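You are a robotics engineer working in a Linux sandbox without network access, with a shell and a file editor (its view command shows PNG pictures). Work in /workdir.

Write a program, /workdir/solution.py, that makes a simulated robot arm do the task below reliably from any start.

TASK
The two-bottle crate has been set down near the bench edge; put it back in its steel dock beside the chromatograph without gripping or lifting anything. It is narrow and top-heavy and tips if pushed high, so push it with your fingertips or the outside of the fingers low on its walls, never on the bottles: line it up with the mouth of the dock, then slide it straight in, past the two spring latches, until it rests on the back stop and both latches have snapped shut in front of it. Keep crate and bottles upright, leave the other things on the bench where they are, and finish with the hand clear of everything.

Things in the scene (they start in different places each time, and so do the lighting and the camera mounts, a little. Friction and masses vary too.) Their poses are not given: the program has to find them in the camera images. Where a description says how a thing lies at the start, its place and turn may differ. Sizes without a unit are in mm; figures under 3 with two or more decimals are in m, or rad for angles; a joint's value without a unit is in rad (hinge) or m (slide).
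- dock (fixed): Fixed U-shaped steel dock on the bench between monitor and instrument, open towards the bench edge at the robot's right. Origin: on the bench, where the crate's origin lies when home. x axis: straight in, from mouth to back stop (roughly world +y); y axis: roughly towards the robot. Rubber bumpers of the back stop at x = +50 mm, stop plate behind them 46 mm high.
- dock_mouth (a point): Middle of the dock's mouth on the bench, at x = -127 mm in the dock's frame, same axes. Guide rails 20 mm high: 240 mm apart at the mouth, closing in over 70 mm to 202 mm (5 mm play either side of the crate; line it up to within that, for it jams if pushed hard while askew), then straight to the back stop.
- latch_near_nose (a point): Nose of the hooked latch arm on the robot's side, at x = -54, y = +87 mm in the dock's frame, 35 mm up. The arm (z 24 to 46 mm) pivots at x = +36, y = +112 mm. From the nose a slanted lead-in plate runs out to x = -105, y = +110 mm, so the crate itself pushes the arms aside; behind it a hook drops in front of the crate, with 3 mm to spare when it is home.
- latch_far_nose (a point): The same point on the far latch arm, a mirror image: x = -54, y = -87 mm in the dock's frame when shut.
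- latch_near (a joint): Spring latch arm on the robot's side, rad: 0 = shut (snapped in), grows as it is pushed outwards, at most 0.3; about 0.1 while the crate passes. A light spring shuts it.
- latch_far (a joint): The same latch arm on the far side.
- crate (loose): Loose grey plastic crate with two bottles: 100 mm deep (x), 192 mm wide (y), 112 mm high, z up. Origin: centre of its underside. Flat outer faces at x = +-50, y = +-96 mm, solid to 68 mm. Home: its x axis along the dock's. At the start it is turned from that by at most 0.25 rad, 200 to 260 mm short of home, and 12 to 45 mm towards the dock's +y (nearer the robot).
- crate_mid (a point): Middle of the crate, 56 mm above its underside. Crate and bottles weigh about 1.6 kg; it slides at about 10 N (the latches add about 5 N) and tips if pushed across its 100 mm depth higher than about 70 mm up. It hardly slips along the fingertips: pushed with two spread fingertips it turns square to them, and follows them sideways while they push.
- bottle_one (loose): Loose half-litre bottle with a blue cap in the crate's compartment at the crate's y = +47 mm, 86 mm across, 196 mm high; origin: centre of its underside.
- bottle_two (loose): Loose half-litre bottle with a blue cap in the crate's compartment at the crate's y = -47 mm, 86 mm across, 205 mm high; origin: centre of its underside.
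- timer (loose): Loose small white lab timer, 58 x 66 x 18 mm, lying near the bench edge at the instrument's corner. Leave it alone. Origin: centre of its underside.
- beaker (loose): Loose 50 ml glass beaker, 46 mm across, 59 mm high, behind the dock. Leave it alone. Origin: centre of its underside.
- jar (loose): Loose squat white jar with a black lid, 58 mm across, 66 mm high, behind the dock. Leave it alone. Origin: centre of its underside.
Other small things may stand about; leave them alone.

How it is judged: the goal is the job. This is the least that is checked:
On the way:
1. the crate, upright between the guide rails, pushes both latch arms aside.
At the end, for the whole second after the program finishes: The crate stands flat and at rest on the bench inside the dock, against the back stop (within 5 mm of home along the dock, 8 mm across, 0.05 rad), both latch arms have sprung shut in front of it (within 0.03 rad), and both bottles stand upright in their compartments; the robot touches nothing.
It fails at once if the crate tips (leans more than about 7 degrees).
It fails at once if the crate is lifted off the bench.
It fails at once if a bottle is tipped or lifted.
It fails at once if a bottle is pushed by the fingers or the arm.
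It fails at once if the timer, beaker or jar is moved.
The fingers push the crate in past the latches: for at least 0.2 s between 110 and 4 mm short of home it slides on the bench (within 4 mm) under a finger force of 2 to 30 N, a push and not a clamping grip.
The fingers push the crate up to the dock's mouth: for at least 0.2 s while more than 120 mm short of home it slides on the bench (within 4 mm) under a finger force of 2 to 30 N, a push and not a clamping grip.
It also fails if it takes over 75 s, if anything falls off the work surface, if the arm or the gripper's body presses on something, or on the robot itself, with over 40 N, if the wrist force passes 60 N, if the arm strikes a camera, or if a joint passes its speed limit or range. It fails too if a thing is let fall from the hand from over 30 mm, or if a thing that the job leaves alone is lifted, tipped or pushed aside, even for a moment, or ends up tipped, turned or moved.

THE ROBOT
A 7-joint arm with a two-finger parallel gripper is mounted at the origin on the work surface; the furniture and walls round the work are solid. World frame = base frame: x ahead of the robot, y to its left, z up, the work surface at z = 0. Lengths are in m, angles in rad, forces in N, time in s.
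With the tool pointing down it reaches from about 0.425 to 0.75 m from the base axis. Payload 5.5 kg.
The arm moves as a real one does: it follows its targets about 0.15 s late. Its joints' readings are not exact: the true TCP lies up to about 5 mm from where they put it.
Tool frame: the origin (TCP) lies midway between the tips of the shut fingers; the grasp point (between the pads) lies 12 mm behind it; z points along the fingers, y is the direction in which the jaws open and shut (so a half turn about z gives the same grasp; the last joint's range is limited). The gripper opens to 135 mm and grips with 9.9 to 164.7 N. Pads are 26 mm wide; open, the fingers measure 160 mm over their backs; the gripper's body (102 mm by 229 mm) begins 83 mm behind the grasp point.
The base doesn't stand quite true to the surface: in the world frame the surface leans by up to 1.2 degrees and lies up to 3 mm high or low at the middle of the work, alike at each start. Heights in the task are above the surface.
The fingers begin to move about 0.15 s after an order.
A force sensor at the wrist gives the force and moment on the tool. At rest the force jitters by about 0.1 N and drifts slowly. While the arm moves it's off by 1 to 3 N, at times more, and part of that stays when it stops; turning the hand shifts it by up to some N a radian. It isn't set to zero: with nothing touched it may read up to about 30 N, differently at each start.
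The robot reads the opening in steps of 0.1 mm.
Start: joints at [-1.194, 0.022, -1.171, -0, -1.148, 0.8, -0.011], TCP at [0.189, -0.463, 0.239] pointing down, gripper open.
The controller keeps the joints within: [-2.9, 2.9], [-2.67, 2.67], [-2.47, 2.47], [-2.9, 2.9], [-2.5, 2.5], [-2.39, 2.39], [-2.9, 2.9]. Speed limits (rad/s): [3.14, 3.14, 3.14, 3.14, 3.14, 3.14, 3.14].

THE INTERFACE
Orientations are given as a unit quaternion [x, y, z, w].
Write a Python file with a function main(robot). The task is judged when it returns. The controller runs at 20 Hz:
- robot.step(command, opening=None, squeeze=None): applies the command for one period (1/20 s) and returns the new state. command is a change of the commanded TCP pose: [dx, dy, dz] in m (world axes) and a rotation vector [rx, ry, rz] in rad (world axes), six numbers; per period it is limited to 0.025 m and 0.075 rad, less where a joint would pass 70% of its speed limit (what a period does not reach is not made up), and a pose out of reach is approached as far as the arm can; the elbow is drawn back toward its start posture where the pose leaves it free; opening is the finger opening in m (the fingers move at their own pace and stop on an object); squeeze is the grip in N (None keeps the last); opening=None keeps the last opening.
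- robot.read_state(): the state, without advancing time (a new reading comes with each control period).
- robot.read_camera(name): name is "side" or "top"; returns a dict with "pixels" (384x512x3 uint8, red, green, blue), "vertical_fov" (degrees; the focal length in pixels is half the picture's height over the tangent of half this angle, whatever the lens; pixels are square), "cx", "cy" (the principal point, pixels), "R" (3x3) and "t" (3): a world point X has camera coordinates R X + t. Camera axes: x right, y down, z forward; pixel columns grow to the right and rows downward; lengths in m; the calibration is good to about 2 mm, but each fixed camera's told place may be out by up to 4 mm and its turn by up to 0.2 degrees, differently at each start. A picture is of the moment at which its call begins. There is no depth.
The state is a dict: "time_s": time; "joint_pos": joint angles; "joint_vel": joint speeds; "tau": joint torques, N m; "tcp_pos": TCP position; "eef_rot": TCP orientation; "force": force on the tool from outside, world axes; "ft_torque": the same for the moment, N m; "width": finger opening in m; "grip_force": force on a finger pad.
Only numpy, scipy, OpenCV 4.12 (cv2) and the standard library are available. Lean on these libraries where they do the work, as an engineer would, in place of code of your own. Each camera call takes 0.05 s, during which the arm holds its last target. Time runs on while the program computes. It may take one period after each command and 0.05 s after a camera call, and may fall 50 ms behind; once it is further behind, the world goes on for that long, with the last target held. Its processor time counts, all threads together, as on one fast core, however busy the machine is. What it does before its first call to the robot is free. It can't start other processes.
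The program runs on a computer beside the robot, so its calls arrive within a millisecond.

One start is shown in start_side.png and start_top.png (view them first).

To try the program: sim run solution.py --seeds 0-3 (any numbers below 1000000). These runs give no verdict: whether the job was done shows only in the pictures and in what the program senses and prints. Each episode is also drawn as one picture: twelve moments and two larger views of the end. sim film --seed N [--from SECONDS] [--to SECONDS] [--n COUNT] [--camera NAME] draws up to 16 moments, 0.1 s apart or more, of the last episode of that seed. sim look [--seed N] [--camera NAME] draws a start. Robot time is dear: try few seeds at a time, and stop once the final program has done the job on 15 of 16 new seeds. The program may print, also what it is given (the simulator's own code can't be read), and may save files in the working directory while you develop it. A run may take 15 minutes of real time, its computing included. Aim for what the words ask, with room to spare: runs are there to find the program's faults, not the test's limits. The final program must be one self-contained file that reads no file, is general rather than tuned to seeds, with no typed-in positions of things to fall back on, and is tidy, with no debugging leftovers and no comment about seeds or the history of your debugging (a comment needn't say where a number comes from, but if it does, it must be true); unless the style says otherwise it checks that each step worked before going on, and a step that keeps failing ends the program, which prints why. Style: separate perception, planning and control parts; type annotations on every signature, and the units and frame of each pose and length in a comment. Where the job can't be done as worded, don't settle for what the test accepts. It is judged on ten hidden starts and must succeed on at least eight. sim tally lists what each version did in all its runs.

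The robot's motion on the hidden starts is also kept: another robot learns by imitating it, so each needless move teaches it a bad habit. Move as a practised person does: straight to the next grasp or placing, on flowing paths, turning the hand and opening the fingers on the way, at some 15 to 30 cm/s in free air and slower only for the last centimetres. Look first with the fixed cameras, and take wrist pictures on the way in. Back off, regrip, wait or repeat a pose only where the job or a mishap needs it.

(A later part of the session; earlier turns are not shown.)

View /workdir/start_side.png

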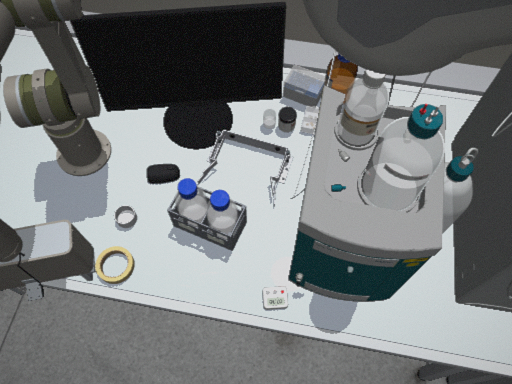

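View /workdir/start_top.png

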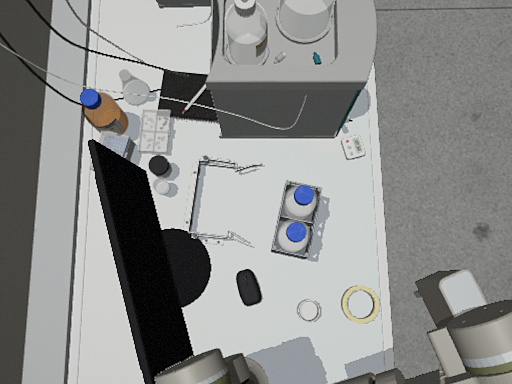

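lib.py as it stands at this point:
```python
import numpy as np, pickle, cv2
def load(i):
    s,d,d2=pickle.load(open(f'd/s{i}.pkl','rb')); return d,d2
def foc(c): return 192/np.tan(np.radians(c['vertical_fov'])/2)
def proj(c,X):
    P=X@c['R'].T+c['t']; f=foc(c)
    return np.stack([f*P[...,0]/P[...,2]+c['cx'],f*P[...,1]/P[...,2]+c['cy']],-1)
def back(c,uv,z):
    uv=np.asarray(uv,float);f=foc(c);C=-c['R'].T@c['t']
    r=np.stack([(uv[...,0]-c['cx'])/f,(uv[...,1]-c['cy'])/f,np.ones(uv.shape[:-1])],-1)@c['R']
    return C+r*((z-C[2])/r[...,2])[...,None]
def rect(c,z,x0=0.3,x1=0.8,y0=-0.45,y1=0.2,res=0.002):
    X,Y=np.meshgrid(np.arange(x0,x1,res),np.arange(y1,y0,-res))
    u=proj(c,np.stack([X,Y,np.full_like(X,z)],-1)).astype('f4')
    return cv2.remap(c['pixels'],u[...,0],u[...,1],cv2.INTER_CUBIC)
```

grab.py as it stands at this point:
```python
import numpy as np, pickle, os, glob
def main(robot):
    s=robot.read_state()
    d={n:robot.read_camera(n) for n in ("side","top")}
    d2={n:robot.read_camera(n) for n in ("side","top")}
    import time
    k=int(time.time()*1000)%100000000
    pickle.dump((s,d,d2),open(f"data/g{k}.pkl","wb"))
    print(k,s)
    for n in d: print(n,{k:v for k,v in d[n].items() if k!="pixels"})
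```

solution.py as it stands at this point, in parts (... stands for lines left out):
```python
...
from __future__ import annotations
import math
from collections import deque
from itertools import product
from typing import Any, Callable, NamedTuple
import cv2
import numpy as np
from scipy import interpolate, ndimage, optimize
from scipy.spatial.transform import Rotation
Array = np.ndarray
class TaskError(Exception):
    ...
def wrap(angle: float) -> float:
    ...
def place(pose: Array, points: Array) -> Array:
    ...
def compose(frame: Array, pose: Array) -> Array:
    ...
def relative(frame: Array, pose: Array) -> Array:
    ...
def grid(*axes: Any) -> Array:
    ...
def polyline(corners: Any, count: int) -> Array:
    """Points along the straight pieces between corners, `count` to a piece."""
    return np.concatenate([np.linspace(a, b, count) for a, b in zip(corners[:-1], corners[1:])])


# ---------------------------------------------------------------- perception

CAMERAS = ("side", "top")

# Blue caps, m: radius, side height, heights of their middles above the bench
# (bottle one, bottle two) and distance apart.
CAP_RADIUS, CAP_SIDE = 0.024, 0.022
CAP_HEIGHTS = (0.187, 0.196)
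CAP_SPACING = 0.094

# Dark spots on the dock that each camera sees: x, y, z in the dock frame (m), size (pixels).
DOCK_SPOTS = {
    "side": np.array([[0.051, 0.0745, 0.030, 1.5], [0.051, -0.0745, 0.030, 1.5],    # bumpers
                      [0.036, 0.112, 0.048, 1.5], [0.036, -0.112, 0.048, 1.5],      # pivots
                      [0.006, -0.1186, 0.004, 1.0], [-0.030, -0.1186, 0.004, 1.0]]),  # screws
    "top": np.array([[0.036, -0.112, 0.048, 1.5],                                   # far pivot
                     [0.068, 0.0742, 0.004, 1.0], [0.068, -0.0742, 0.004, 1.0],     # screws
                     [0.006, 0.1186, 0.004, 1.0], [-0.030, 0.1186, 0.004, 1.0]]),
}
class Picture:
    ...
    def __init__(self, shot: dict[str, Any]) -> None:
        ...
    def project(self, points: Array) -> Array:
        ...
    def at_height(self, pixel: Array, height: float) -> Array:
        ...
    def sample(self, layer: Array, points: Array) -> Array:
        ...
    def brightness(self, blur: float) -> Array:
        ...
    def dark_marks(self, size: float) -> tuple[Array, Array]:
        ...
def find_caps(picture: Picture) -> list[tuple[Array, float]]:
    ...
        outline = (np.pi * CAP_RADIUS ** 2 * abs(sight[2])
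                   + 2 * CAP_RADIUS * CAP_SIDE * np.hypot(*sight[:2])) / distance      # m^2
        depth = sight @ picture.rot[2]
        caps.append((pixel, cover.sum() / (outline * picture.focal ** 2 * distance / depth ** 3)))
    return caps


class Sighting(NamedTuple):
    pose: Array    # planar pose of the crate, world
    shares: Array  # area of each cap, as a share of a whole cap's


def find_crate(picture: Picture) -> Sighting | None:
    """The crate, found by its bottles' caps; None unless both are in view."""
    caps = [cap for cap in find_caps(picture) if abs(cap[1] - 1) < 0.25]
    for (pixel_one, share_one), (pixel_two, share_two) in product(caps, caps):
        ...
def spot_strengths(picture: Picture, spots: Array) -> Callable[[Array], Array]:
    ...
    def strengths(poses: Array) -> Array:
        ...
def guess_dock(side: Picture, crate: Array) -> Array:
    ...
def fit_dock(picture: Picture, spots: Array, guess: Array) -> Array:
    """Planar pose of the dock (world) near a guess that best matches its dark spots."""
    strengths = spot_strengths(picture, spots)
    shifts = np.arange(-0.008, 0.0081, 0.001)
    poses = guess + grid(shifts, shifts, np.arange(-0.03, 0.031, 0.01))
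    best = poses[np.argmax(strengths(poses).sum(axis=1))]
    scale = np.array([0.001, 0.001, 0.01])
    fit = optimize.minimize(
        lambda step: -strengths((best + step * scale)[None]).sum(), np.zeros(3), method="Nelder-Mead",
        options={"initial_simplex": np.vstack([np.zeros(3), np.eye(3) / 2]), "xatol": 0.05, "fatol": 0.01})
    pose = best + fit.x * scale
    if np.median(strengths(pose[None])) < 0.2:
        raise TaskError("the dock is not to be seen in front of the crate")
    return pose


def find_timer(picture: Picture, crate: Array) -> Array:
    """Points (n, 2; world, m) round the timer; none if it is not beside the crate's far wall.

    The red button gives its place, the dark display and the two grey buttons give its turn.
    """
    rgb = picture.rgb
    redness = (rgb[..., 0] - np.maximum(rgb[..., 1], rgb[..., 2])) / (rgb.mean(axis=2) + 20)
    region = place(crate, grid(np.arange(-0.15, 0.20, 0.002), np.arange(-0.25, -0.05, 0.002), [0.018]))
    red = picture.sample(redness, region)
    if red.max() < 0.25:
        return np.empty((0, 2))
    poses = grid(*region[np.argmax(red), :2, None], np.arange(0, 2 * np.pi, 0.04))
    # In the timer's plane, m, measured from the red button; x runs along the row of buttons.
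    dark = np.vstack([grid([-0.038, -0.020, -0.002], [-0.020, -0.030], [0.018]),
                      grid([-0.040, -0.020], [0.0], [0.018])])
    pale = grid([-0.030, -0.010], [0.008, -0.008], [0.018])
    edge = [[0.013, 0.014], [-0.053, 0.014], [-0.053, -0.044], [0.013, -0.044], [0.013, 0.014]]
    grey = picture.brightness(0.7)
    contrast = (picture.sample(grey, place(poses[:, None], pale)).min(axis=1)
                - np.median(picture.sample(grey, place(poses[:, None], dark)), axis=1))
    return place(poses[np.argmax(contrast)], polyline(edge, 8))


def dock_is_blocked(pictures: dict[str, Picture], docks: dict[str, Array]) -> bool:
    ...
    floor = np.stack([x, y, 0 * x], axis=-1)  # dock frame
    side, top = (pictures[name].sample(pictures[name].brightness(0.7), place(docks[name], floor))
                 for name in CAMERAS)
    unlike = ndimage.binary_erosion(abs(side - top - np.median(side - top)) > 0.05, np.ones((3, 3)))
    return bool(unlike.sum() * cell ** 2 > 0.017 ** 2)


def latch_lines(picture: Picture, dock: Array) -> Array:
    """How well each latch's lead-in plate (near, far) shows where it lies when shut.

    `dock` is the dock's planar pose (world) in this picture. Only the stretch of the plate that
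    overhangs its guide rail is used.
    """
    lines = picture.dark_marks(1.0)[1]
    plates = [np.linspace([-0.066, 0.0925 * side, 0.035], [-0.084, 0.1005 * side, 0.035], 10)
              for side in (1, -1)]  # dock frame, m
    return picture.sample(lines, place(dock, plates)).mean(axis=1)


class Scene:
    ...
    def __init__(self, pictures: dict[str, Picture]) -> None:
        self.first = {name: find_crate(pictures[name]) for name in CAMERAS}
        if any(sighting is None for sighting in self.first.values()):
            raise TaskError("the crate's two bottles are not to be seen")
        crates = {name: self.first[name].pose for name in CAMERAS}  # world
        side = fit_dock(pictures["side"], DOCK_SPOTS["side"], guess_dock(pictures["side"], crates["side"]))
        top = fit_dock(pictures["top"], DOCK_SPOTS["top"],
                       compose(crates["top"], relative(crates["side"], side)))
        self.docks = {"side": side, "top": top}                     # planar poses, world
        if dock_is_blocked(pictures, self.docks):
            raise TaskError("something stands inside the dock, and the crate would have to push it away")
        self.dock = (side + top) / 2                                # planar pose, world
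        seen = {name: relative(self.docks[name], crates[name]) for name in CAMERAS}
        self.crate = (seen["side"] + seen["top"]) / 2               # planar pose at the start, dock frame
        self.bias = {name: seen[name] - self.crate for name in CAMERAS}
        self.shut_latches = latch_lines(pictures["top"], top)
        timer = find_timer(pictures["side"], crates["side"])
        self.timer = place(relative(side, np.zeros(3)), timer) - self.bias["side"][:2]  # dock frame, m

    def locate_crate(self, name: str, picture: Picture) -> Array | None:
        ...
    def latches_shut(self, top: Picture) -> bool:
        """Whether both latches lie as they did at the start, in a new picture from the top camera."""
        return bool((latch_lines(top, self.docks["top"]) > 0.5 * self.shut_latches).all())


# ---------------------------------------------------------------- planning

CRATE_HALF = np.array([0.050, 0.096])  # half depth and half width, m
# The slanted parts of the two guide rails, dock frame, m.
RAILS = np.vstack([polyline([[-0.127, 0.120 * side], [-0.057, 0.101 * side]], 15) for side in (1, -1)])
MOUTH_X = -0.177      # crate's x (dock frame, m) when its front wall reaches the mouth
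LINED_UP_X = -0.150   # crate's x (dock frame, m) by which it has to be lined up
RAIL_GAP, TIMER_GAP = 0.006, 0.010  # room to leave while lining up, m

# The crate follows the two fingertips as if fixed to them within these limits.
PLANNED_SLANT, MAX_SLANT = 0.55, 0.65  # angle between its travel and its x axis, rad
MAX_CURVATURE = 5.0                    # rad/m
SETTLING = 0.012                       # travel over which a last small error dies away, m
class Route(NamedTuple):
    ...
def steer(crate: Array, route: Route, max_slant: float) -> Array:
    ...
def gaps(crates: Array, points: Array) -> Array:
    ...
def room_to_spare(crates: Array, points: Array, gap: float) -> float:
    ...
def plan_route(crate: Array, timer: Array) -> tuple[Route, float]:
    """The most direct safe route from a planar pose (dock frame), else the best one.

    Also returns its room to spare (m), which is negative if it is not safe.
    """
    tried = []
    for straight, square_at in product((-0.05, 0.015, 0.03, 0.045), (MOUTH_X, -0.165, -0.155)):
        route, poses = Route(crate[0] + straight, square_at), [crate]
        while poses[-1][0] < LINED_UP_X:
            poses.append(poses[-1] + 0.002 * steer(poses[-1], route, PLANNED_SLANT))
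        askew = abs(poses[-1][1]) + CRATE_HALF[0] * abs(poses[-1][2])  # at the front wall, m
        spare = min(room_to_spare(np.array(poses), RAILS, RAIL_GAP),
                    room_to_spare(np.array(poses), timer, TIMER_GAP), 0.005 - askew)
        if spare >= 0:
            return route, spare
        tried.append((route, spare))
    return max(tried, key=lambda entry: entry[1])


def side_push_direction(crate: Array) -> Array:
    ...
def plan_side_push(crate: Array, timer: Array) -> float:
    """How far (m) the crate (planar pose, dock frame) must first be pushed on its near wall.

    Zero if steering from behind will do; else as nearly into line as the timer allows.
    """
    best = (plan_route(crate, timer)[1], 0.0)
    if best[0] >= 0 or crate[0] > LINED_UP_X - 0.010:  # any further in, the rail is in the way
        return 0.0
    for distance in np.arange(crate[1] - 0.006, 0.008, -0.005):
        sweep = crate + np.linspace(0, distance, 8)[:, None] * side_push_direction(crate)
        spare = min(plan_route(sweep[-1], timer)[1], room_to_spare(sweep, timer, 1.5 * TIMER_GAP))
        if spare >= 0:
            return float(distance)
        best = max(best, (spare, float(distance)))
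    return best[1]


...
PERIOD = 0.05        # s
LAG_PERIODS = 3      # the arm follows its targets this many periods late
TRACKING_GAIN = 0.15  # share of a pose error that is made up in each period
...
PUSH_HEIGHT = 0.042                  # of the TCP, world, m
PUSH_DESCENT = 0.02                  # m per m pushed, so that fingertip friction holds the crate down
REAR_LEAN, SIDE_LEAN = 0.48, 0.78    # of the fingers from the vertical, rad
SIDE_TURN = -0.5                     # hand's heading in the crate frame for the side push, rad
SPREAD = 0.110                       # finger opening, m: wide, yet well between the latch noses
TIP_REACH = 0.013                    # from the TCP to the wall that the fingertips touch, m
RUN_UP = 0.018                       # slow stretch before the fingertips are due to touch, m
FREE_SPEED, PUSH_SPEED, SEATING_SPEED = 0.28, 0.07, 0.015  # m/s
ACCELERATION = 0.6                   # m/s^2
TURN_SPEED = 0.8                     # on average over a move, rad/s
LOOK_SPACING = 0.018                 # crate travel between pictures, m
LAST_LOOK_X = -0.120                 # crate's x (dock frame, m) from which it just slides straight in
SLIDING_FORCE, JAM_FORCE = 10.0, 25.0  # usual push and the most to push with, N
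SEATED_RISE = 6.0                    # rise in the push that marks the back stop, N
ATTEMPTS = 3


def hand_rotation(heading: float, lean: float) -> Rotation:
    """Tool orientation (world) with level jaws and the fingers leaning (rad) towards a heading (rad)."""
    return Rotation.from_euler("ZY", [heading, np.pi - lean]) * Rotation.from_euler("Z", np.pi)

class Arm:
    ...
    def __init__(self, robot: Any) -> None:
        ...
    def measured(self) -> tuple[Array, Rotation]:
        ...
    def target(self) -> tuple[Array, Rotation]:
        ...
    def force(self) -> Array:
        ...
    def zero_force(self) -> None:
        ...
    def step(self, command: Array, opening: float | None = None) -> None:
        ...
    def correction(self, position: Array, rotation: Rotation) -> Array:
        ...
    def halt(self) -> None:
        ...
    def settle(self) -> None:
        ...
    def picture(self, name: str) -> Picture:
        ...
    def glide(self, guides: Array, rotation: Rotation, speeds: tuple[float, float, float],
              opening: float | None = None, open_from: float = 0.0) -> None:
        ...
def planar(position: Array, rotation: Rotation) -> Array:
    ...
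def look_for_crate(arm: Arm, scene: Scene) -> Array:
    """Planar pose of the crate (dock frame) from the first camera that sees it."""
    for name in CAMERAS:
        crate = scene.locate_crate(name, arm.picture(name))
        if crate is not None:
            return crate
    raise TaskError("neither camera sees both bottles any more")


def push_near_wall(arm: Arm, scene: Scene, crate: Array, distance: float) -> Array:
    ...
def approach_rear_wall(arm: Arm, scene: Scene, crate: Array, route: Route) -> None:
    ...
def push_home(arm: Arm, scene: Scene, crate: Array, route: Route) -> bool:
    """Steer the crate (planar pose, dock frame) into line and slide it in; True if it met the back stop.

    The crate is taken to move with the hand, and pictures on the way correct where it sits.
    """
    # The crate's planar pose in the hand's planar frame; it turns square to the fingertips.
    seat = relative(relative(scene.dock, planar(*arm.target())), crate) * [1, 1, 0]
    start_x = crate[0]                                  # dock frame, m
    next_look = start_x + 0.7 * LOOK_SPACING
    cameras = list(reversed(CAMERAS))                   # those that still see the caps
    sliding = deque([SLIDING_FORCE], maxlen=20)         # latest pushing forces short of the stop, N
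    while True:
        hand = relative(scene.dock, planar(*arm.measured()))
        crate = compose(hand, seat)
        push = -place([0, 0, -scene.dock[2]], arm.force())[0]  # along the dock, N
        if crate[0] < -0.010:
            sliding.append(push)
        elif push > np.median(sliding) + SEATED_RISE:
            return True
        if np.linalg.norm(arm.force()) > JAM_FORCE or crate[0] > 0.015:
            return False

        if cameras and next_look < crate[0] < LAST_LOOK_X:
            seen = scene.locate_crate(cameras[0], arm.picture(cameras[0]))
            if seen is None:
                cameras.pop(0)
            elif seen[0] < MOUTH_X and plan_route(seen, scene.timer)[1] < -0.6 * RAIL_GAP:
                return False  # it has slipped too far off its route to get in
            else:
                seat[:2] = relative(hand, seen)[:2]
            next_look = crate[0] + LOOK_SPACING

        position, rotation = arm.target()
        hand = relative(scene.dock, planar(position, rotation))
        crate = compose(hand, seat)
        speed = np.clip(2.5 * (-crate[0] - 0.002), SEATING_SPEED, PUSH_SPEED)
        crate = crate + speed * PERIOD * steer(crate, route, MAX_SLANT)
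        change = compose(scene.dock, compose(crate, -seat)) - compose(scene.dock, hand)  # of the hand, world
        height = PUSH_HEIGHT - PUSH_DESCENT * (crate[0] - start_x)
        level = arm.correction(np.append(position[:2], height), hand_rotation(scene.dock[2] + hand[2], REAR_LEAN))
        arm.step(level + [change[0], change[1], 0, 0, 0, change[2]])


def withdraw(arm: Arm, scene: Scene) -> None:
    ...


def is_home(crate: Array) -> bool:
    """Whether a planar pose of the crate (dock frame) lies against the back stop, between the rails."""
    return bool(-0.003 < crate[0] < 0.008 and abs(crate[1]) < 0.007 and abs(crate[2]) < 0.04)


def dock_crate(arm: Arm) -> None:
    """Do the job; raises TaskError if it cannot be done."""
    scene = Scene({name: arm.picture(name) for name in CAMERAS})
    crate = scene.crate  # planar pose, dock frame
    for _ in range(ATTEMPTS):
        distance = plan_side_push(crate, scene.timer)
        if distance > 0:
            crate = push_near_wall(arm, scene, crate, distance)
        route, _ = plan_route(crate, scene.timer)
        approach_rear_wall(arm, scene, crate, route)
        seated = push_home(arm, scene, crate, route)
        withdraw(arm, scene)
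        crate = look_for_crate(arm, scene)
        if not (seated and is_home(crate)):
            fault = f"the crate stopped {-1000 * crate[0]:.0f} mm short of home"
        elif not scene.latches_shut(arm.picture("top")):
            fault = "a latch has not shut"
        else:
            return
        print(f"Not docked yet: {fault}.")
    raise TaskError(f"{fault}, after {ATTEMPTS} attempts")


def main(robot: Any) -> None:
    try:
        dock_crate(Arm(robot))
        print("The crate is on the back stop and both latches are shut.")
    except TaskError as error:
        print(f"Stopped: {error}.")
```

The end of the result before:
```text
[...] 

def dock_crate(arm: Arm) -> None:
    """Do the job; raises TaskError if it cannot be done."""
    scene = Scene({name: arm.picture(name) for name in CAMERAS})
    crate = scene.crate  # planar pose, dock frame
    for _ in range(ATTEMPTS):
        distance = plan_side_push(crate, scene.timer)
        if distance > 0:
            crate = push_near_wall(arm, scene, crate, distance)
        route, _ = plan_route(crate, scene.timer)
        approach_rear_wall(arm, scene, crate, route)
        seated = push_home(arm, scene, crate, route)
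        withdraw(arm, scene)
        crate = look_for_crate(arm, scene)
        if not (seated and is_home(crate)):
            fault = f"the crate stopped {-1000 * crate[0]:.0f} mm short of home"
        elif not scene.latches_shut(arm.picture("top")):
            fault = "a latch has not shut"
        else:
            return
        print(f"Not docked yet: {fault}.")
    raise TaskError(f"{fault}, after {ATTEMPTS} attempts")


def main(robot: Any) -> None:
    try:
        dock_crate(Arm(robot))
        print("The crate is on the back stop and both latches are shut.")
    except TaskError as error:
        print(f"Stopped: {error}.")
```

```bash
cd /workdir; cat > t6.py <<'E'
from solution import *
from lib import load,proj,back
import pickle,glob,kin
np.set_printoptions(suppress=True,precision=3,linewidth=200)
d=load(0)[0]
def tri(a,b): return optimize.least_squares(lambda X:np.r_[proj(d['side'],X)-a,proj(d['top'],X)-b],[.4,.2,.3]).x
tr=tri([296,5],[95,143]);br=tri([293,104],[148,172]);tl=back(d['side'],[78,15],tr[2]);bl=back(d['side'],[112,111],br[2]);print(tr,br,tl,bl)
v,sg,_=pickle.load(open('kin.pkl','rb'))
for f in glob.glob('runs/*.pkl'):
    ST=pickle.load(open(f,'rb'))[2]
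    if not ST: continue
    P=np.array([kin.fk(s['joint_pos'],v,sg,True)[0] for _,_,s in ST]);k=P[:,2,1].argmax();Q=np.array([s['joint_pos'] for _,_,s in ST])
    print(f,'elbow',P[k,2],'j5',P[k,4],'min j5 z',P[:,4,2].min().round(3),Q.min(0),Q.max(0))
rng=np.random.default_rng(0);N=20000
D=rng.uniform([.517,-.105,np.pi/2-.15],[.557,.11,np.pi/2+.15],(N,3));C=rng.uniform([-.26,.012,-.25],[-.2,.045,.25],(N,3))
F=np.c_[place(D,C[:,:2]),D[:,2]+C[:,2]]
for lean in(.48,.42):
    j6=place(F,np.array([-.063-.015-.415*np.sin(lean),.008,.042+.415*np.cos(lean)-.2785]));r=np.linalg.norm(j6,axis=1);print(lean,[(r>t).mean() for t in(.86,.875,.885,.9)])
F=compose(np.array([.5434,-.0721,1.6766]),np.array([-.2563,.0361,.101]));print(np.linalg.norm(place(F,np.array([-.078-.415*np.sin(.48),.008,.042+.415*np.cos(.48)-.2785]))))
E
python3 t6.py
```

```text
[0.583 0.289 0.42 ] [0.598 0.252 0.081] [0.057 0.158 0.42 ] [0.054 0.122 0.081]
runs/r6210.pkl elbow [ 0.013 -0.003  0.592] j5 [ 0.161 -0.369  0.748] min j5 z 0.518 [-1.194  0.023 -1.376  0.    -1.148  0.641 -0.011] [-0.562  0.521 -1.07   0.43  -0.98   0.896  1.116]
runs/r5347.pkl elbow [ 0.013 -0.003  0.592] j5 [ 0.161 -0.369  0.748] min j5 z 0.518 [-1.194  0.023 -1.372  0.    -1.148  0.65  -0.011] [-0.369  0.571 -0.996  0.421 -0.953  0.93   1.077]
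runs/r8958.pkl elbow [ 0.013 -0.003  0.592] j5 [ 0.161 -0.369  0.748] min j5 z 0.495 [-1.194  0.023 -1.172  0.    -1.148  0.792 -0.011] [-0.657  0.896 -0.601  0.393 -0.771  1.218  0.98 ]
runs/r4128.pkl elbow [0.007 0.012 0.592] j5 [ 0.167 -0.367  0.699] min j5 z 0.455 [-1.369 -0.027 -1.789  0.    -1.277  0.547 -0.011] [-0.52   0.533 -1.09   0.575 -1.     0.879  1.18 ]
0.48 [np.float64(0.0046), np.float64(0.00105), np.float64(0.00025), np.float64(5e-05)]
0.42 [np.float64(0.0009), np.float64(5e-05), np.float64(5e-05), np.float64(0.0)]
0.8436567326291401
```

```bash
cd /workdir; python3 - <<'E'
s=open('solution.py').read()
s=s.replace("strengths(pose[None])) < 0.2:","strengths(pose[None])) < 0.15:")
s=s.replace('''        level = arm.correction(np.append(position[:2], height), hand_rotation(scene.dock[2] + hand[2], REAR_LEAN))''','''        level = arm.correction(np.append(position[:2], height),
                               hand_rotation(scene.dock[2] + hand[2], REAR_LEAN))''')
s=s.replace("height = PUSH_HEIGHT - PUSH_DESCENT * (crate[0] - start_x)","height = PUSH_HEIGHT - PUSH_DESCENT * (crate[0] - start_x)  # world, m")
s=s.replace('''def dock_crate(arm: Arm) -> None:
    """Do the job; raises TaskError if it cannot be done."""''','''def dock_crate(arm: Arm) -> Array:
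    """Do the job and return the crate's final planar pose (dock frame), or raise TaskError."""''')
s=s.replace('''        else:
            return
''','''        else:
            return crate
''')
s=s.replace('''def main(robot: Any) -> None:
    try:
        dock_crate(Arm(robot))
        print("The crate is on the back stop and both latches are shut.")
''','''def main(robot: Any) -> None:
    """Dock the crate and say how it went."""
    try:
        x, y, yaw = dock_crate(Arm(robot))  # dock frame; m, m, rad
        print(f"Docked with both latches shut: {1000 * x:+.1f} mm along, "
              f"{1000 * y:+.1f} mm across, {yaw:+.3f} rad from home.")
''')
s=s.replace('''class Sighting(NamedTuple):
''','''class Sighting(NamedTuple):
    """The crate as one camera sees it."""
''')
s=s.replace('''    shifts = np.arange(-0.008, 0.0081, 0.001)
''','''    shifts = np.arange(-0.008, 0.0081, 0.001)  # m
''')
s=s.replace('''    scale = np.array([0.001, 0.001, 0.01])
''','''    scale = np.array([0.001, 0.001, 0.01])     # m, m, rad
''')
s=s.replace('''    region = place(crate, grid(np.arange(-0.15, 0.20, 0.002), np.arange(-0.25, -0.05, 0.002), [0.018]))
''','''    beside = grid(np.arange(-0.15, 0.20, 0.002), np.arange(-0.25, -0.05, 0.002), [0.018])  # crate frame, m
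    region = place(crate, beside)
''')
s=s.replace('''    tried = []
    for straight,''','''    tried = []
    # How far (m) to go straight ahead first; a negative distance means steering from the outset.
    for straight,''')
s=s.replace("    next_look = start_x + 0.7 * LOOK_SPACING\n","    next_look = start_x + 0.7 * LOOK_SPACING            # crate's x, dock frame, m\n")
s=s.replace("    for distance in np.arange(crate[1] - 0.006, 0.008, -0.005):\n","    for distance in np.arange(crate[1] - 0.006, 0.008, -0.005):  # m, the longest first\n")
s=s.replace("(from the first camera that sees it)","")
open('solution.py','w').write(s)
E
sim run solution.py --seeds 100-107
```

```text
seed 100: ran (9.19 s, 0.09 s of it while the program computed)
  peaks (forces smoothed over 0.04 s; joint_speed as a share of its limit): {'wrist_N': 22.14, 'joint_speed': 0.23}
  printed:
    Docked with both latches shut: +0.7 mm along, +2.2 mm across, -0.014 rad from home.
seed 101: ran (12.47 s, 0.07 s of it while the program computed)
  peaks (forces smoothed over 0.04 s; joint_speed as a share of its limit): {'wrist_N': 49.2, 'joint_speed': 0.22}
  printed:
    Not docked yet: the crate stopped 69 mm short of home.
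    Not docked yet: the crate stopped 68 mm short of home.
    Not docked yet: the crate stopped 68 mm short of home.
    Stopped: the crate stopped 68 mm short of home, after 3 attempts.
seed 102: ran (8.98 s, 0.08 s of it while the program computed)
  peaks (forces smoothed over 0.04 s; joint_speed as a share of its limit): {'wrist_N': 17.63, 'joint_speed': 0.21}
  printed:
    Docked with both latches shut: -0.7 mm along, +0.9 mm across, +0.002 rad from home.
seed 103: ran (8.99 s, 0.09 s of it while the program computed)
  peaks (forces smoothed over 0.04 s; joint_speed as a share of its limit): {'wrist_N': 17.72, 'joint_speed': 0.27}
  printed:
    Docked with both latches shut: +0.4 mm along, -0.1 mm across, +0.005 rad from home.
seed 104: ran (9.24 s, 0.09 s of it while the program computed)
  peaks (forces smoothed over 0.04 s; joint_speed as a share of its limit): {'wrist_N': 15.51, 'joint_speed': 0.28}
  printed:
    Docked with both latches shut: -0.1 mm along, -0.1 mm across, -0.000 rad from home.
seed 105: ran (9.2 s, 0.15 s of it while the program computed)
  peaks (forces smoothed over 0.04 s; joint_speed as a share of its limit): {'wrist_N': 20.65, 'joint_speed': 0.22}
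  printed:
    Docked with both latches shut: -0.3 mm along, +0.2 mm across, -0.005 rad from home.
seed 106: ran (14.25 s, 0.1 s of it while the program computed)
  peaks (forces smoothed over 0.04 s; joint_speed as a share of its limit): {'wrist_N': 26.06, 'joint_speed': 0.28}
  printed:
    Not docked yet: a latch has not shut.
    Not docked yet: a latch has not shut.
    Not docked yet: a latch has not shut.
    Stopped: a latch has not shut, after 3 attempts.
seed 107: ran (9.11 s, 0.11 s of it while the program computed)
  peaks (forces smoothed over 0.04 s; joint_speed as a share of its limit): {'wrist_N': 17.8, 'joint_speed': 0.19}
  printed:
    Docked with both latches shut: -0.1 mm along, -0.4 mm across, +0.003 rad from home.
seed 100 drawn, picture: /workdir/pics/film_40_100.png
seed 101 drawn, picture: /workdir/pics/film_40_101.png
seed 102 drawn, picture: /workdir/pics/film_40_102.png
seed 103 drawn, picture: /workdir/pics/film_40_103.png
seed 104 drawn, picture: /workdir/pics/film_40_104.png
seed 105 drawn, picture: /workdir/pics/film_40_105.png
seed 106 drawn, picture: /workdir/pics/film_40_106.png
seed 107 drawn, picture: /workdir/pics/film_40_107.png
8 run
```

View /workdir/pics/film_40_101.png

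View /workdir/pics/film_40_106.png

```bash
cd /workdir; for s in 100 101 106; do sim run grab.py --seeds $s >/dev/null; mv data/g*.pkl d/s$s.pkl; done; sim tally
```

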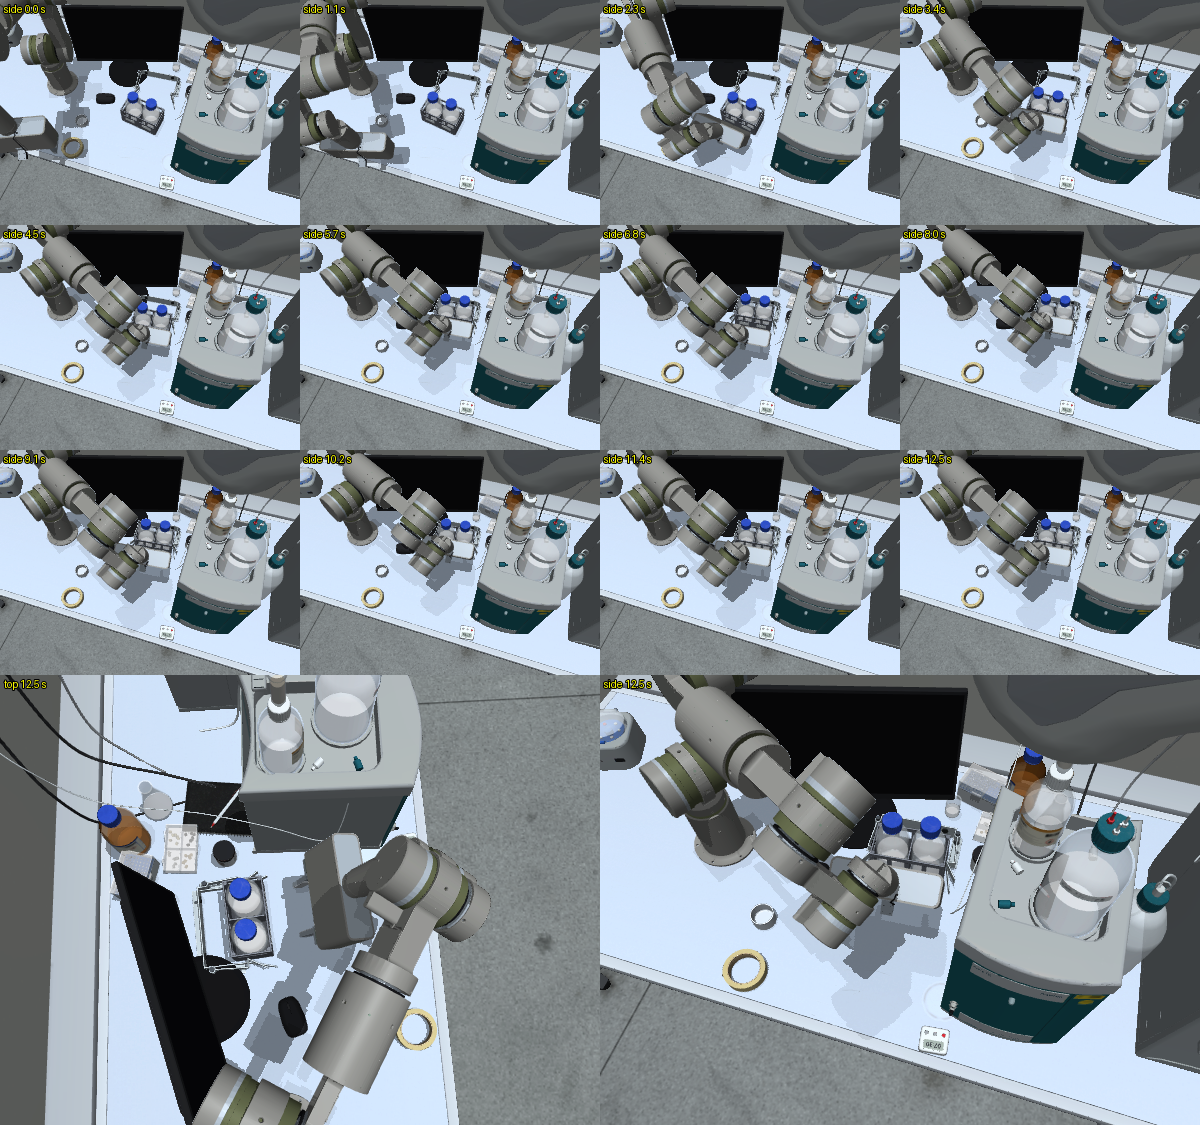

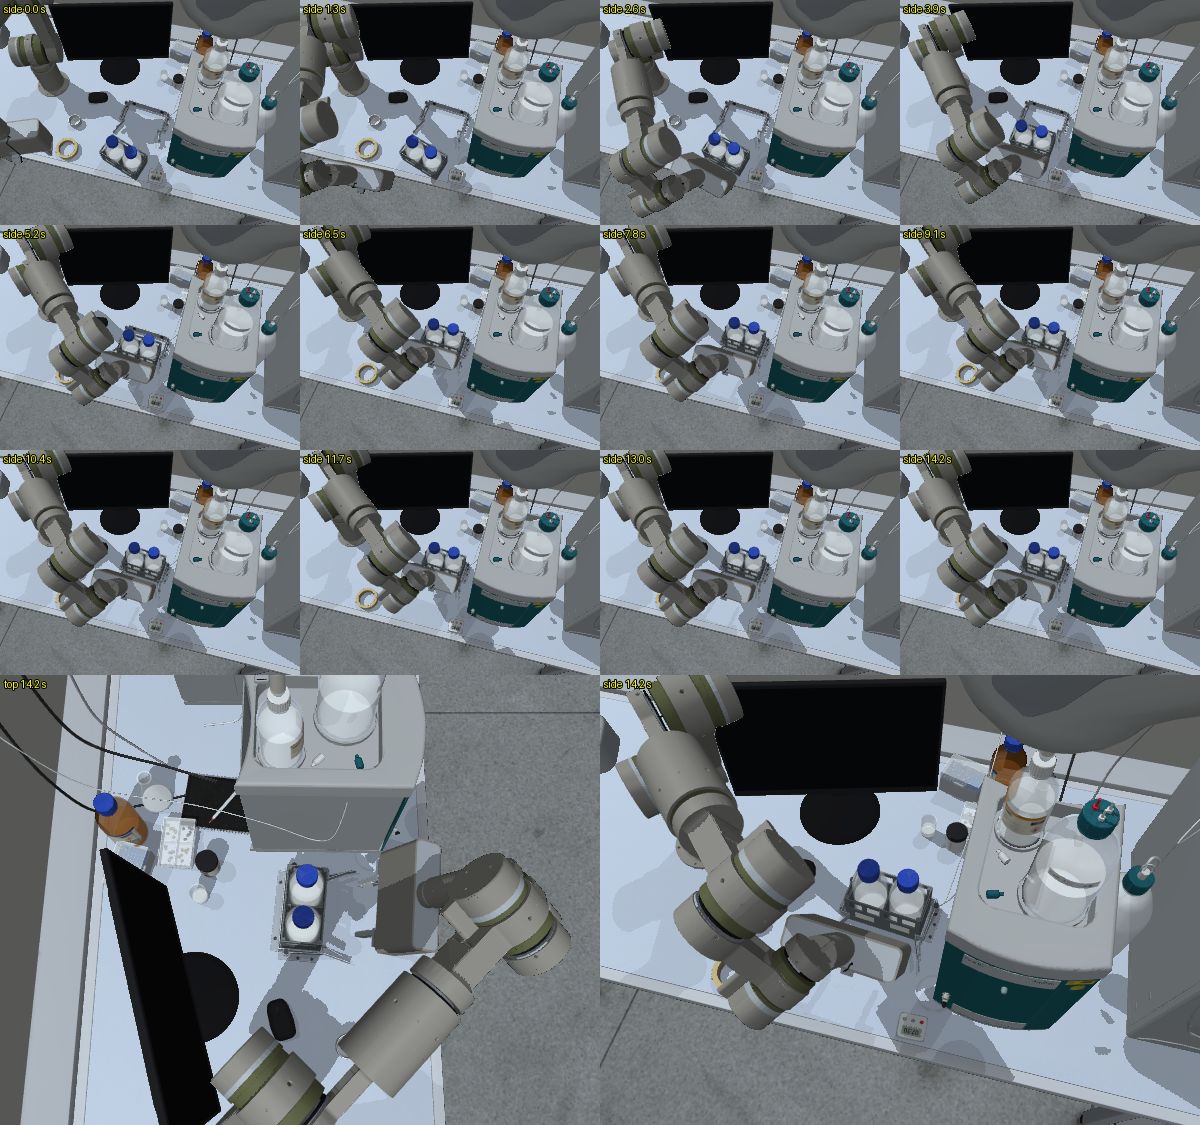

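```text
version 1, grab.py: 23 runs, on seeds 0-19,100-101,106; peak wrist force 0 N, highest fall 0 mm, largest shift of a thing to be left alone 0 mm
version 2, ex1.py: 1 runs, on seeds 16; peak wrist force 1 N, highest fall 0 mm, largest shift of a thing to be left alone 0 mm
version 3, ex2.py: 1 runs, on seeds 5; peak wrist force 7 N, highest fall 0 mm, largest shift of a thing to be left alone 0 mm
version 4, dev.py: 3 runs, on seeds 0,13,16; peak wrist force 17 N, highest fall 0 mm, largest shift of a thing to be left alone 0 mm
version 5, dev_inj.py: 1 runs, on seeds 12; peak wrist force 34 N, highest fall 0 mm, largest shift of a thing to be left alone 0 mm
version 6, dev_inj.py: 1 runs, on seeds 12; peak wrist force 30 N, highest fall 0 mm, largest shift of a thing to be left alone 0 mm
version 7, dev.py: 5 runs, on seeds 8-9,11,13,17; peak wrist force 19 N, highest fall 0 mm, largest shift of a thing to be left alone 0 mm
version 8, solution.py as it stands: 8 runs, on seeds 100-107; peak wrist force 49 N, highest fall 0 mm, largest shift of a thing to be left alone 0 mm
```

```bash
cd /workdir; cat > t7.py <<'E'
from solution import *
from lib import load
np.set_printoptions(suppress=True,precision=3,linewidth=200)
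rows=[]
for i in (101,9,106):
    d=load(i)[0];sc=Scene({n:Picture(d[n]) for n in d});print(i,sc.dock,sc.crate,sc.bias,sc.shut_latches);row=[]
    for n in CAMERAS:
        X,Y=np.meshgrid(np.arange(.11,-.16,-.0006),np.arange(.2,-.16,-.0006),indexing='ij')
        u=Picture(d[n]).project(place(sc.docks[n],np.stack([X,Y,0*X+.008],-1))).astype('f4')
        im=cv2.remap(d[n]['pixels'],u[...,0],u[...,1],cv2.INTER_CUBIC)
        cv2.rectangle(im,(int(.104/.0006),100),(int(.296/.0006),int(.16/.0006)),(255,0,0));row.append(im)
    rows.append(np.hstack(row))
cv2.imwrite('a.png',np.vstack(rows)[...,::-1])
E
python3 t7.py
```

View /workdir/a.png

```text
101 [0.513 0.134 1.63 ] [-0.223  0.023 -0.23 ] {'side': array([ 0.001,  0.002, -0.003]), 'top': array([-0.001, -0.002,  0.003])} [0.063 0.2  ]
9 [0.523 0.095 1.697] [-0.256  0.024 -0.22 ] {'side': array([ 0.002,  0.001, -0.002]), 'top': array([-0.002, -0.001,  0.002])} [0.08  0.221]
106 [ 0.541 -0.093  1.476] [-0.238  0.012 -0.209] {'side': array([ 0.002,  0.002, -0.   ]), 'top': array([-0.002, -0.002,  0.   ])} [0.134 0.078]
```

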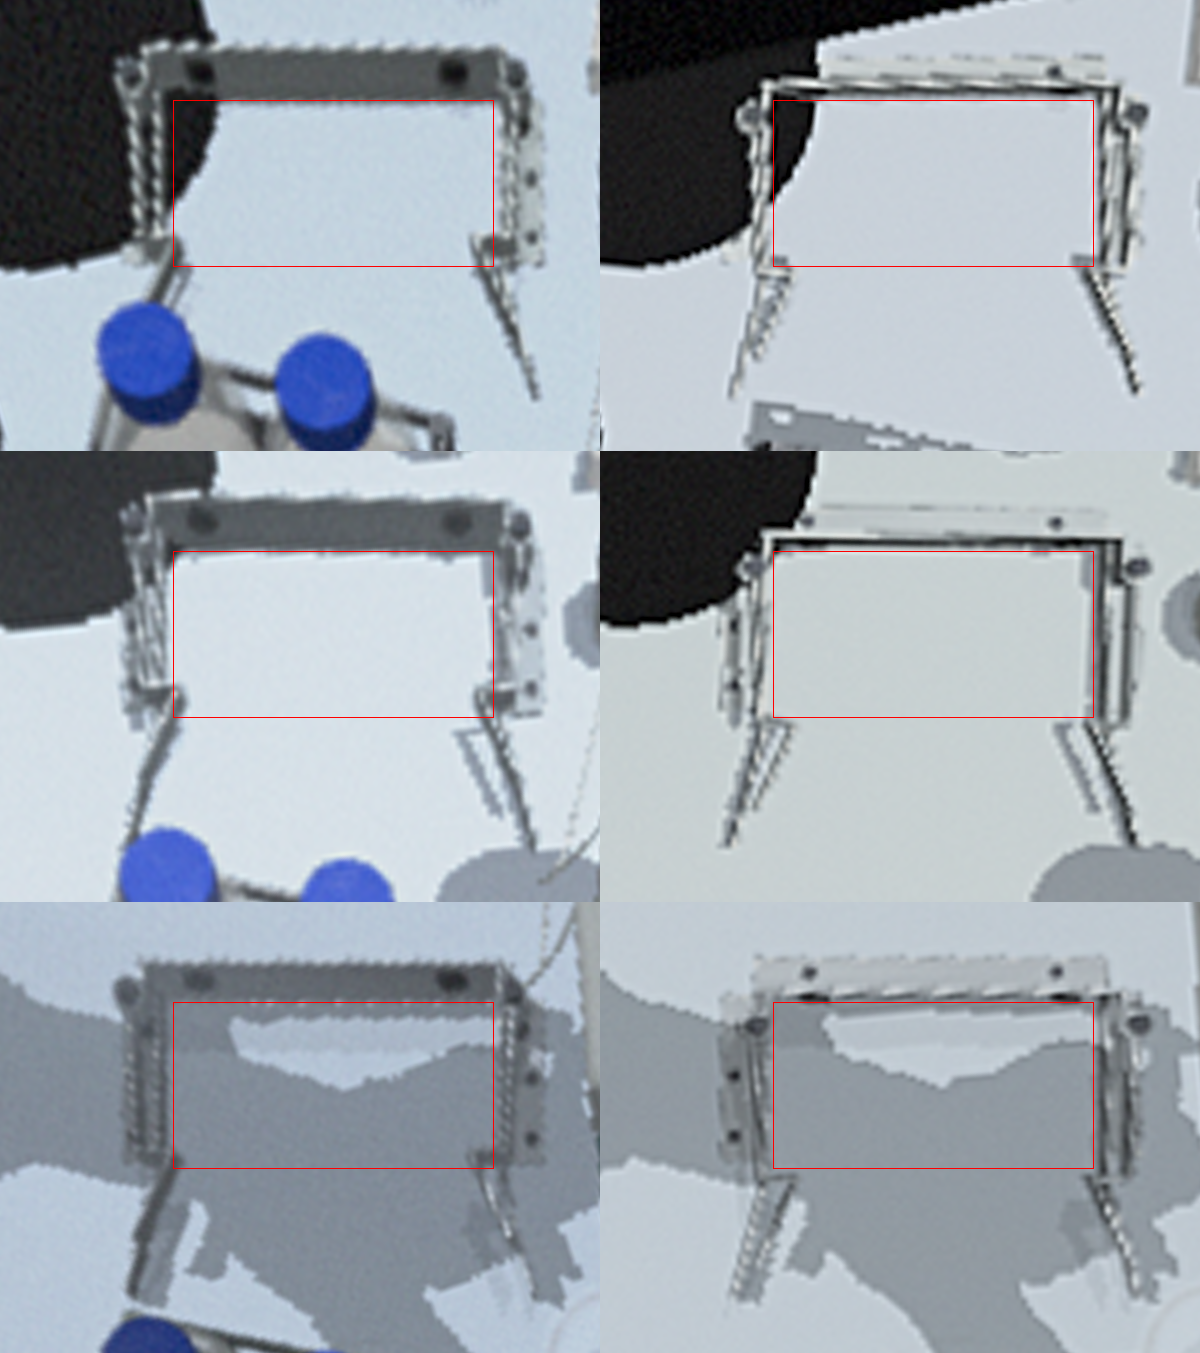

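```bash
cd /workdir; (sed 's/^ATTEMPTS = 3/ATTEMPTS = 1/' solution.py; cat dbg.py) > dev.py; sim run dev.py --seeds 106
cat > t8.py <<'E'
from solution import *
from lib import load
import pickle,glob
np.set_printoptions(suppress=True,precision=3,linewidth=200)
for i in list(range(17))+[18,19,100,101,106]:
    d=load(i)[0];sc=Scene({n:Picture(d[n]) for n in d});p=Picture(d['top']);g=p.rgb.mean(2)
    S=p.sample(g,place(sc.docks['top'],grid(np.arange(-.04,.047,.002),np.arange(.086,.0985,.001),[.008])))
    foot=p.sample(g,grid(np.arange(.28,.37,.01),np.arange(.08,.13,.01),[.008]))
    print(i,sc.dock,'pct',np.percentile(g,[3,85]).round(),'foot',np.median(foot).round(),'strip',S.min().round(),S.max().round())
rows=[]
for f in glob.glob('runs/*.pkl'):
    _,SH,ST,end=pickle.load(open(f,'rb'))
    if not ST: continue
    sc=Scene({n:Picture(c) for n,c in SH[:2]});row=[]
    for c in (SH[1][1],end['top']):
        p=Picture(c);print(f,np.array([[latch_lines(p,compose(sc.docks['top'],np.array([0,s*o,0])))[k] for o in(-.003,0,.003,.006,.009,.012,.015,.018)] for k,s in((0,1),(1,-1))]).ravel())
        X,Y=np.meshgrid(np.arange(-.02,-.14,-.0005),np.arange(.15,-.15,-.0005),indexing='ij')
        u=p.project(place(sc.docks['top'],np.stack([X,Y,0*X+.035],-1))).astype('f4');row.append(cv2.remap(c['pixels'],u[...,0],u[...,1],cv2.INTER_CUBIC))
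    rows.append(np.hstack(row))
cv2.imwrite('a.png',np.vstack(rows)[...,::-1])
E
python3 t8.py
```

View /workdir/a.png

```text
seed 106: ran (9.45 s, 0.1 s of it while the program computed)
  peaks (forces smoothed over 0.04 s; joint_speed as a share of its limit): {'wrist_N': 16.38, 'joint_speed': 0.28}
  printed:
    plan [-0.2382  0.0117 -0.2087] side 0.0 [-0.2882 -0.177   0.0049] timer [0.0272]
    latch [0.0391 0.1249] [0.1341 0.0779]
    Not docked yet: a latch has not shut.
    Stopped: a latch has not shut, after 1 attempts.
    t:-222,6.9,-0.161 t:-203,4.6,-0.083 t:-183,1.4,-0.020 t:-164,2.3,0.005 t:-145,2.0,0.006 t:-126,1.3,0.003 s:0,-1.2,-0.002
    log 6044
seed 106 drawn, picture: /workdir/pics/film_44_106.png
1 run
0 [0.522 0.069 1.595] pct [ 10. 197.] foot 30.0 strip 119.0 208.0
1 [ 0.531 -0.086  1.477] pct [ 10. 199.] foot 30.0 strip 177.0 203.0
2 [ 0.535 -0.031  1.44 ] pct [  8. 204.] foot 29.0 strip 122.0 212.0
3 [ 0.54  -0.086  1.479] pct [ 10. 199.] foot 33.0 strip 179.0 206.0
4 [0.518 0.06  1.475] pct [  7. 209.] foot 24.0 strip 175.0 215.0
5 [ 0.518 -0.073  1.433] pct [  8. 208.] foot 24.0 strip 175.0 213.0
6 [ 0.551 -0.007  1.521] pct [ 25. 190.] foot 45.0 strip 176.0 195.0
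7 [0.529 0.034 1.67 ] pct [  6. 193.] foot 23.0 strip 165.0 198.0
8 [ 0.545 -0.101  1.53 ] pct [  7. 210.] foot 25.0 strip 181.0 217.0
9 [0.523 0.095 1.697] pct [  8. 205.] foot 26.0 strip 124.0 215.0
10 [ 0.526 -0.031  1.432] pct [ 43. 205.] foot 61.0 strip 179.0 212.0
11 [ 0.54  -0.008  1.46 ] pct [  8. 199.] foot 27.0 strip 138.0 206.0
12 [ 0.538 -0.061  1.653] pct [  9. 206.] foot 26.0 strip 172.0 214.0
13 [0.52  0.042 1.419] pct [ 36. 200.] foot 54.0 strip 181.0 205.0
14 [0.541 0.02  1.556] pct [ 12. 210.] foot 33.0 strip 117.0 216.0
15 [ 0.539 -0.065  1.467] pct [ 51. 212.] foot 68.0 strip 198.0 218.0
16 [ 0.543 -0.072  1.677] pct [  8. 208.] foot 25.0 strip 175.0 213.0
18 [ 0.558 -0.033  1.594] pct [  9. 195.] foot 29.0 strip 140.0 203.0
19 [ 0.536 -0.027  1.573] pct [ 43. 196.] foot 57.0 strip 161.0 200.0
100 [0.51  0.097 1.573] pct [ 51. 208.] foot 65.0 strip 57.0 213.0
101 [0.513 0.134 1.63 ] pct [ 10. 208.] foot 27.0 strip 4.0 217.0
106 [ 0.541 -0.093  1.476] pct [ 10. 201.] foot 28.0 strip 121.0 159.0
runs/r6210.pkl [0.062 0.077 0.018 0.008 0.02  0.077 0.082 0.029 0.104 0.173 0.082 0.026 0.012 0.006 0.003 0.001]
runs/r6210.pkl [0.052 0.06  0.014 0.002 0.014 0.047 0.037 0.005 0.101 0.168 0.08  0.025 0.012 0.006 0.003 0.001]
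runs/r6044.pkl [0.083 0.134 0.06  0.011 0.011 0.015 0.015 0.006 0.109 0.078 0.024 0.025 0.027 0.016 0.005 0.006]
runs/r6044.pkl [0.016 0.04  0.049 0.036 0.025 0.019 0.015 0.006 0.095 0.124 0.063 0.026 0.016 0.01  0.004 0.002]
runs/r5347.pkl [0.037 0.08  0.036 0.006 0.015 0.06  0.141 0.103 0.245 0.221 0.055 0.008 0.007 0.004 0.001 0.001]
runs/r5347.pkl [0.035 0.077 0.035 0.006 0.015 0.058 0.135 0.099 0.236 0.212 0.052 0.007 0.006 0.004 0.001 0.001]
runs/r8958.pkl [0.065 0.164 0.093 0.01  0.012 0.053 0.089 0.034 0.159 0.147 0.044 0.012 0.009 0.004 0.001 0.001]
runs/r8958.pkl [0.058 0.151 0.087 0.009 0.011 0.051 0.087 0.033 0.156 0.142 0.041 0.01  0.008 0.004 0.001 0.   ]
runs/r4128.pkl [0.01  0.031 0.019 0.003 0.011 0.032 0.029 0.009 0.151 0.098 0.023 0.015 0.015 0.013 0.006 0.001]
runs/r4128.pkl [0.009 0.029 0.018 0.002 0.01  0.03  0.027 0.008 0.149 0.098 0.022 0.014 0.014 0.012 0.006 0.001]
```

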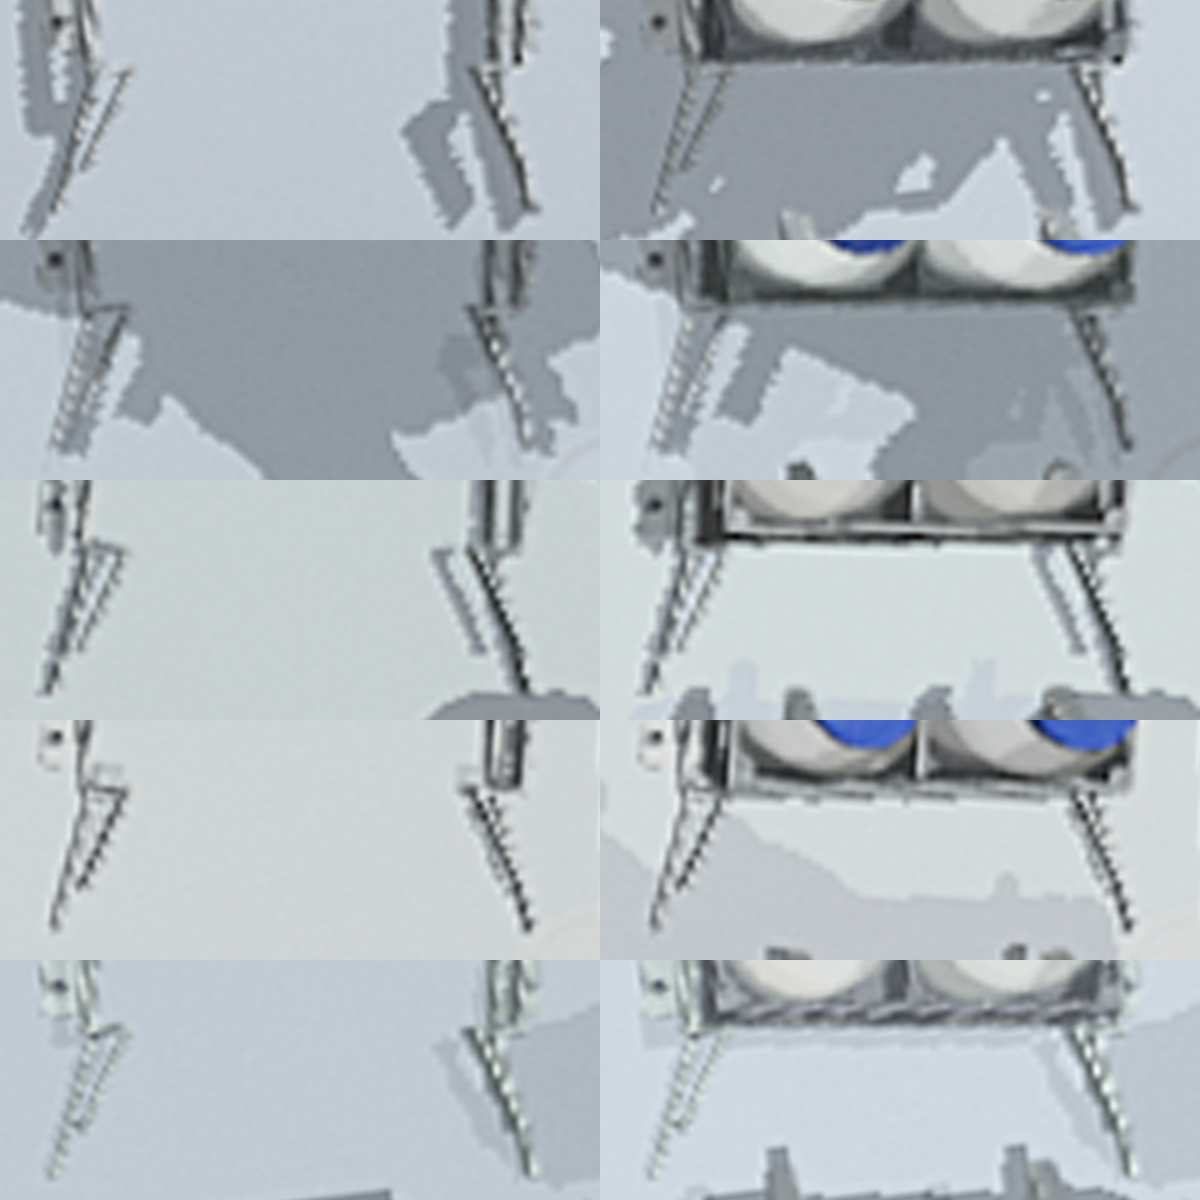

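```bash
cd /workdir; python3 - <<'E'
s=open('solution.py').read()
s=s.replace('''def latch_lines(''','''def free_half_width(top: Picture, dock: Array) -> float:
    """How far the dock's floor is free towards the robot (y, dock frame, m).

    The monitor's black foot can reach in under the near rail. `dock` is the dock's planar pose
    (world) in this picture.
    """
    grey = top.rgb.mean(axis=2)
    black, bench = np.percentile(grey, [3, 85])
    strip = grid(np.arange(-0.040, 0.045, 0.002), np.arange(0.080, 0.0985, 0.0005), [0.008])  # dock frame, m
    covered = top.sample(grey, place(dock, strip)) < black + 0.3 * (bench - black)  # darker than any shadow
    return float(strip[covered, 1].min(initial=RAIL_Y))


def latch_lines(''')
s=s.replace('''CAMERAS = ("side", "top")
''','''CAMERAS = ("side", "top")
CRATE_HALF = np.array([0.050, 0.096])  # half depth and half width, m
RAIL_Y = 0.101                         # of the straight part of the near guide rail, dock frame, m
''')
s=s.replace('''CRATE_HALF = np.array([0.050, 0.096])  # half depth and half width, m
# The slanted''','''# The slanted''')
s=s.replace("[-0.057, 0.101 * side]","[-0.057, RAIL_Y * side]")
s=s.replace('''        self.shut_latches =''','''        self.free_width = free_half_width(pictures["top"], top)     # y, dock frame, m
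        self.shut_latches =''')
open('solution.py','w').write(s)
E
cat > t9.py <<'E'
from solution import *
from lib import load
rows=[]
for i in list(range(17))+[18,19,100,101,106]:
    d=load(i)[0];sc=Scene({n:Picture(d[n]) for n in d});print(i,sc.free_width,end='; ')
    if i==100:
      print(sc.bias)
      for n in CAMERAS:
        X,Y=np.meshgrid(np.arange(.09,-.06,-.0003),np.arange(.15,.02,-.0003),indexing='ij')
        u=Picture(d[n]).project(place(sc.docks[n],np.stack([X,Y,0*X+.008],-1))).astype('f4')
        im=cv2.remap(d[n]['pixels'],u[...,0],u[...,1],cv2.INTER_CUBIC)
        cv2.rectangle(im,(180,133),(900,467),(255,0,0));rows.append(im)
cv2.imwrite('a.png',np.hstack(rows)[...,::-1])
E
python3 t9.py
```

View /workdir/a.png

```text
0 0.101; 1 0.101; 2 0.101; 3 0.101; 4 0.101; 5 0.101; 6 0.101; 7 0.101; 8 0.101; 9 0.101; 10 0.101; 11 0.101; 12 0.101; 13 0.101; 14 0.101; 15 0.101; 16 0.101; 18 0.101; 19 0.101; 100 0.0805; {'side': array([0.0012978 , 0.00016743, 0.00501248]), 'top': array([-0.0012978 , -0.00016743, -0.00501248])}
101 0.08; 106 0.101;
```

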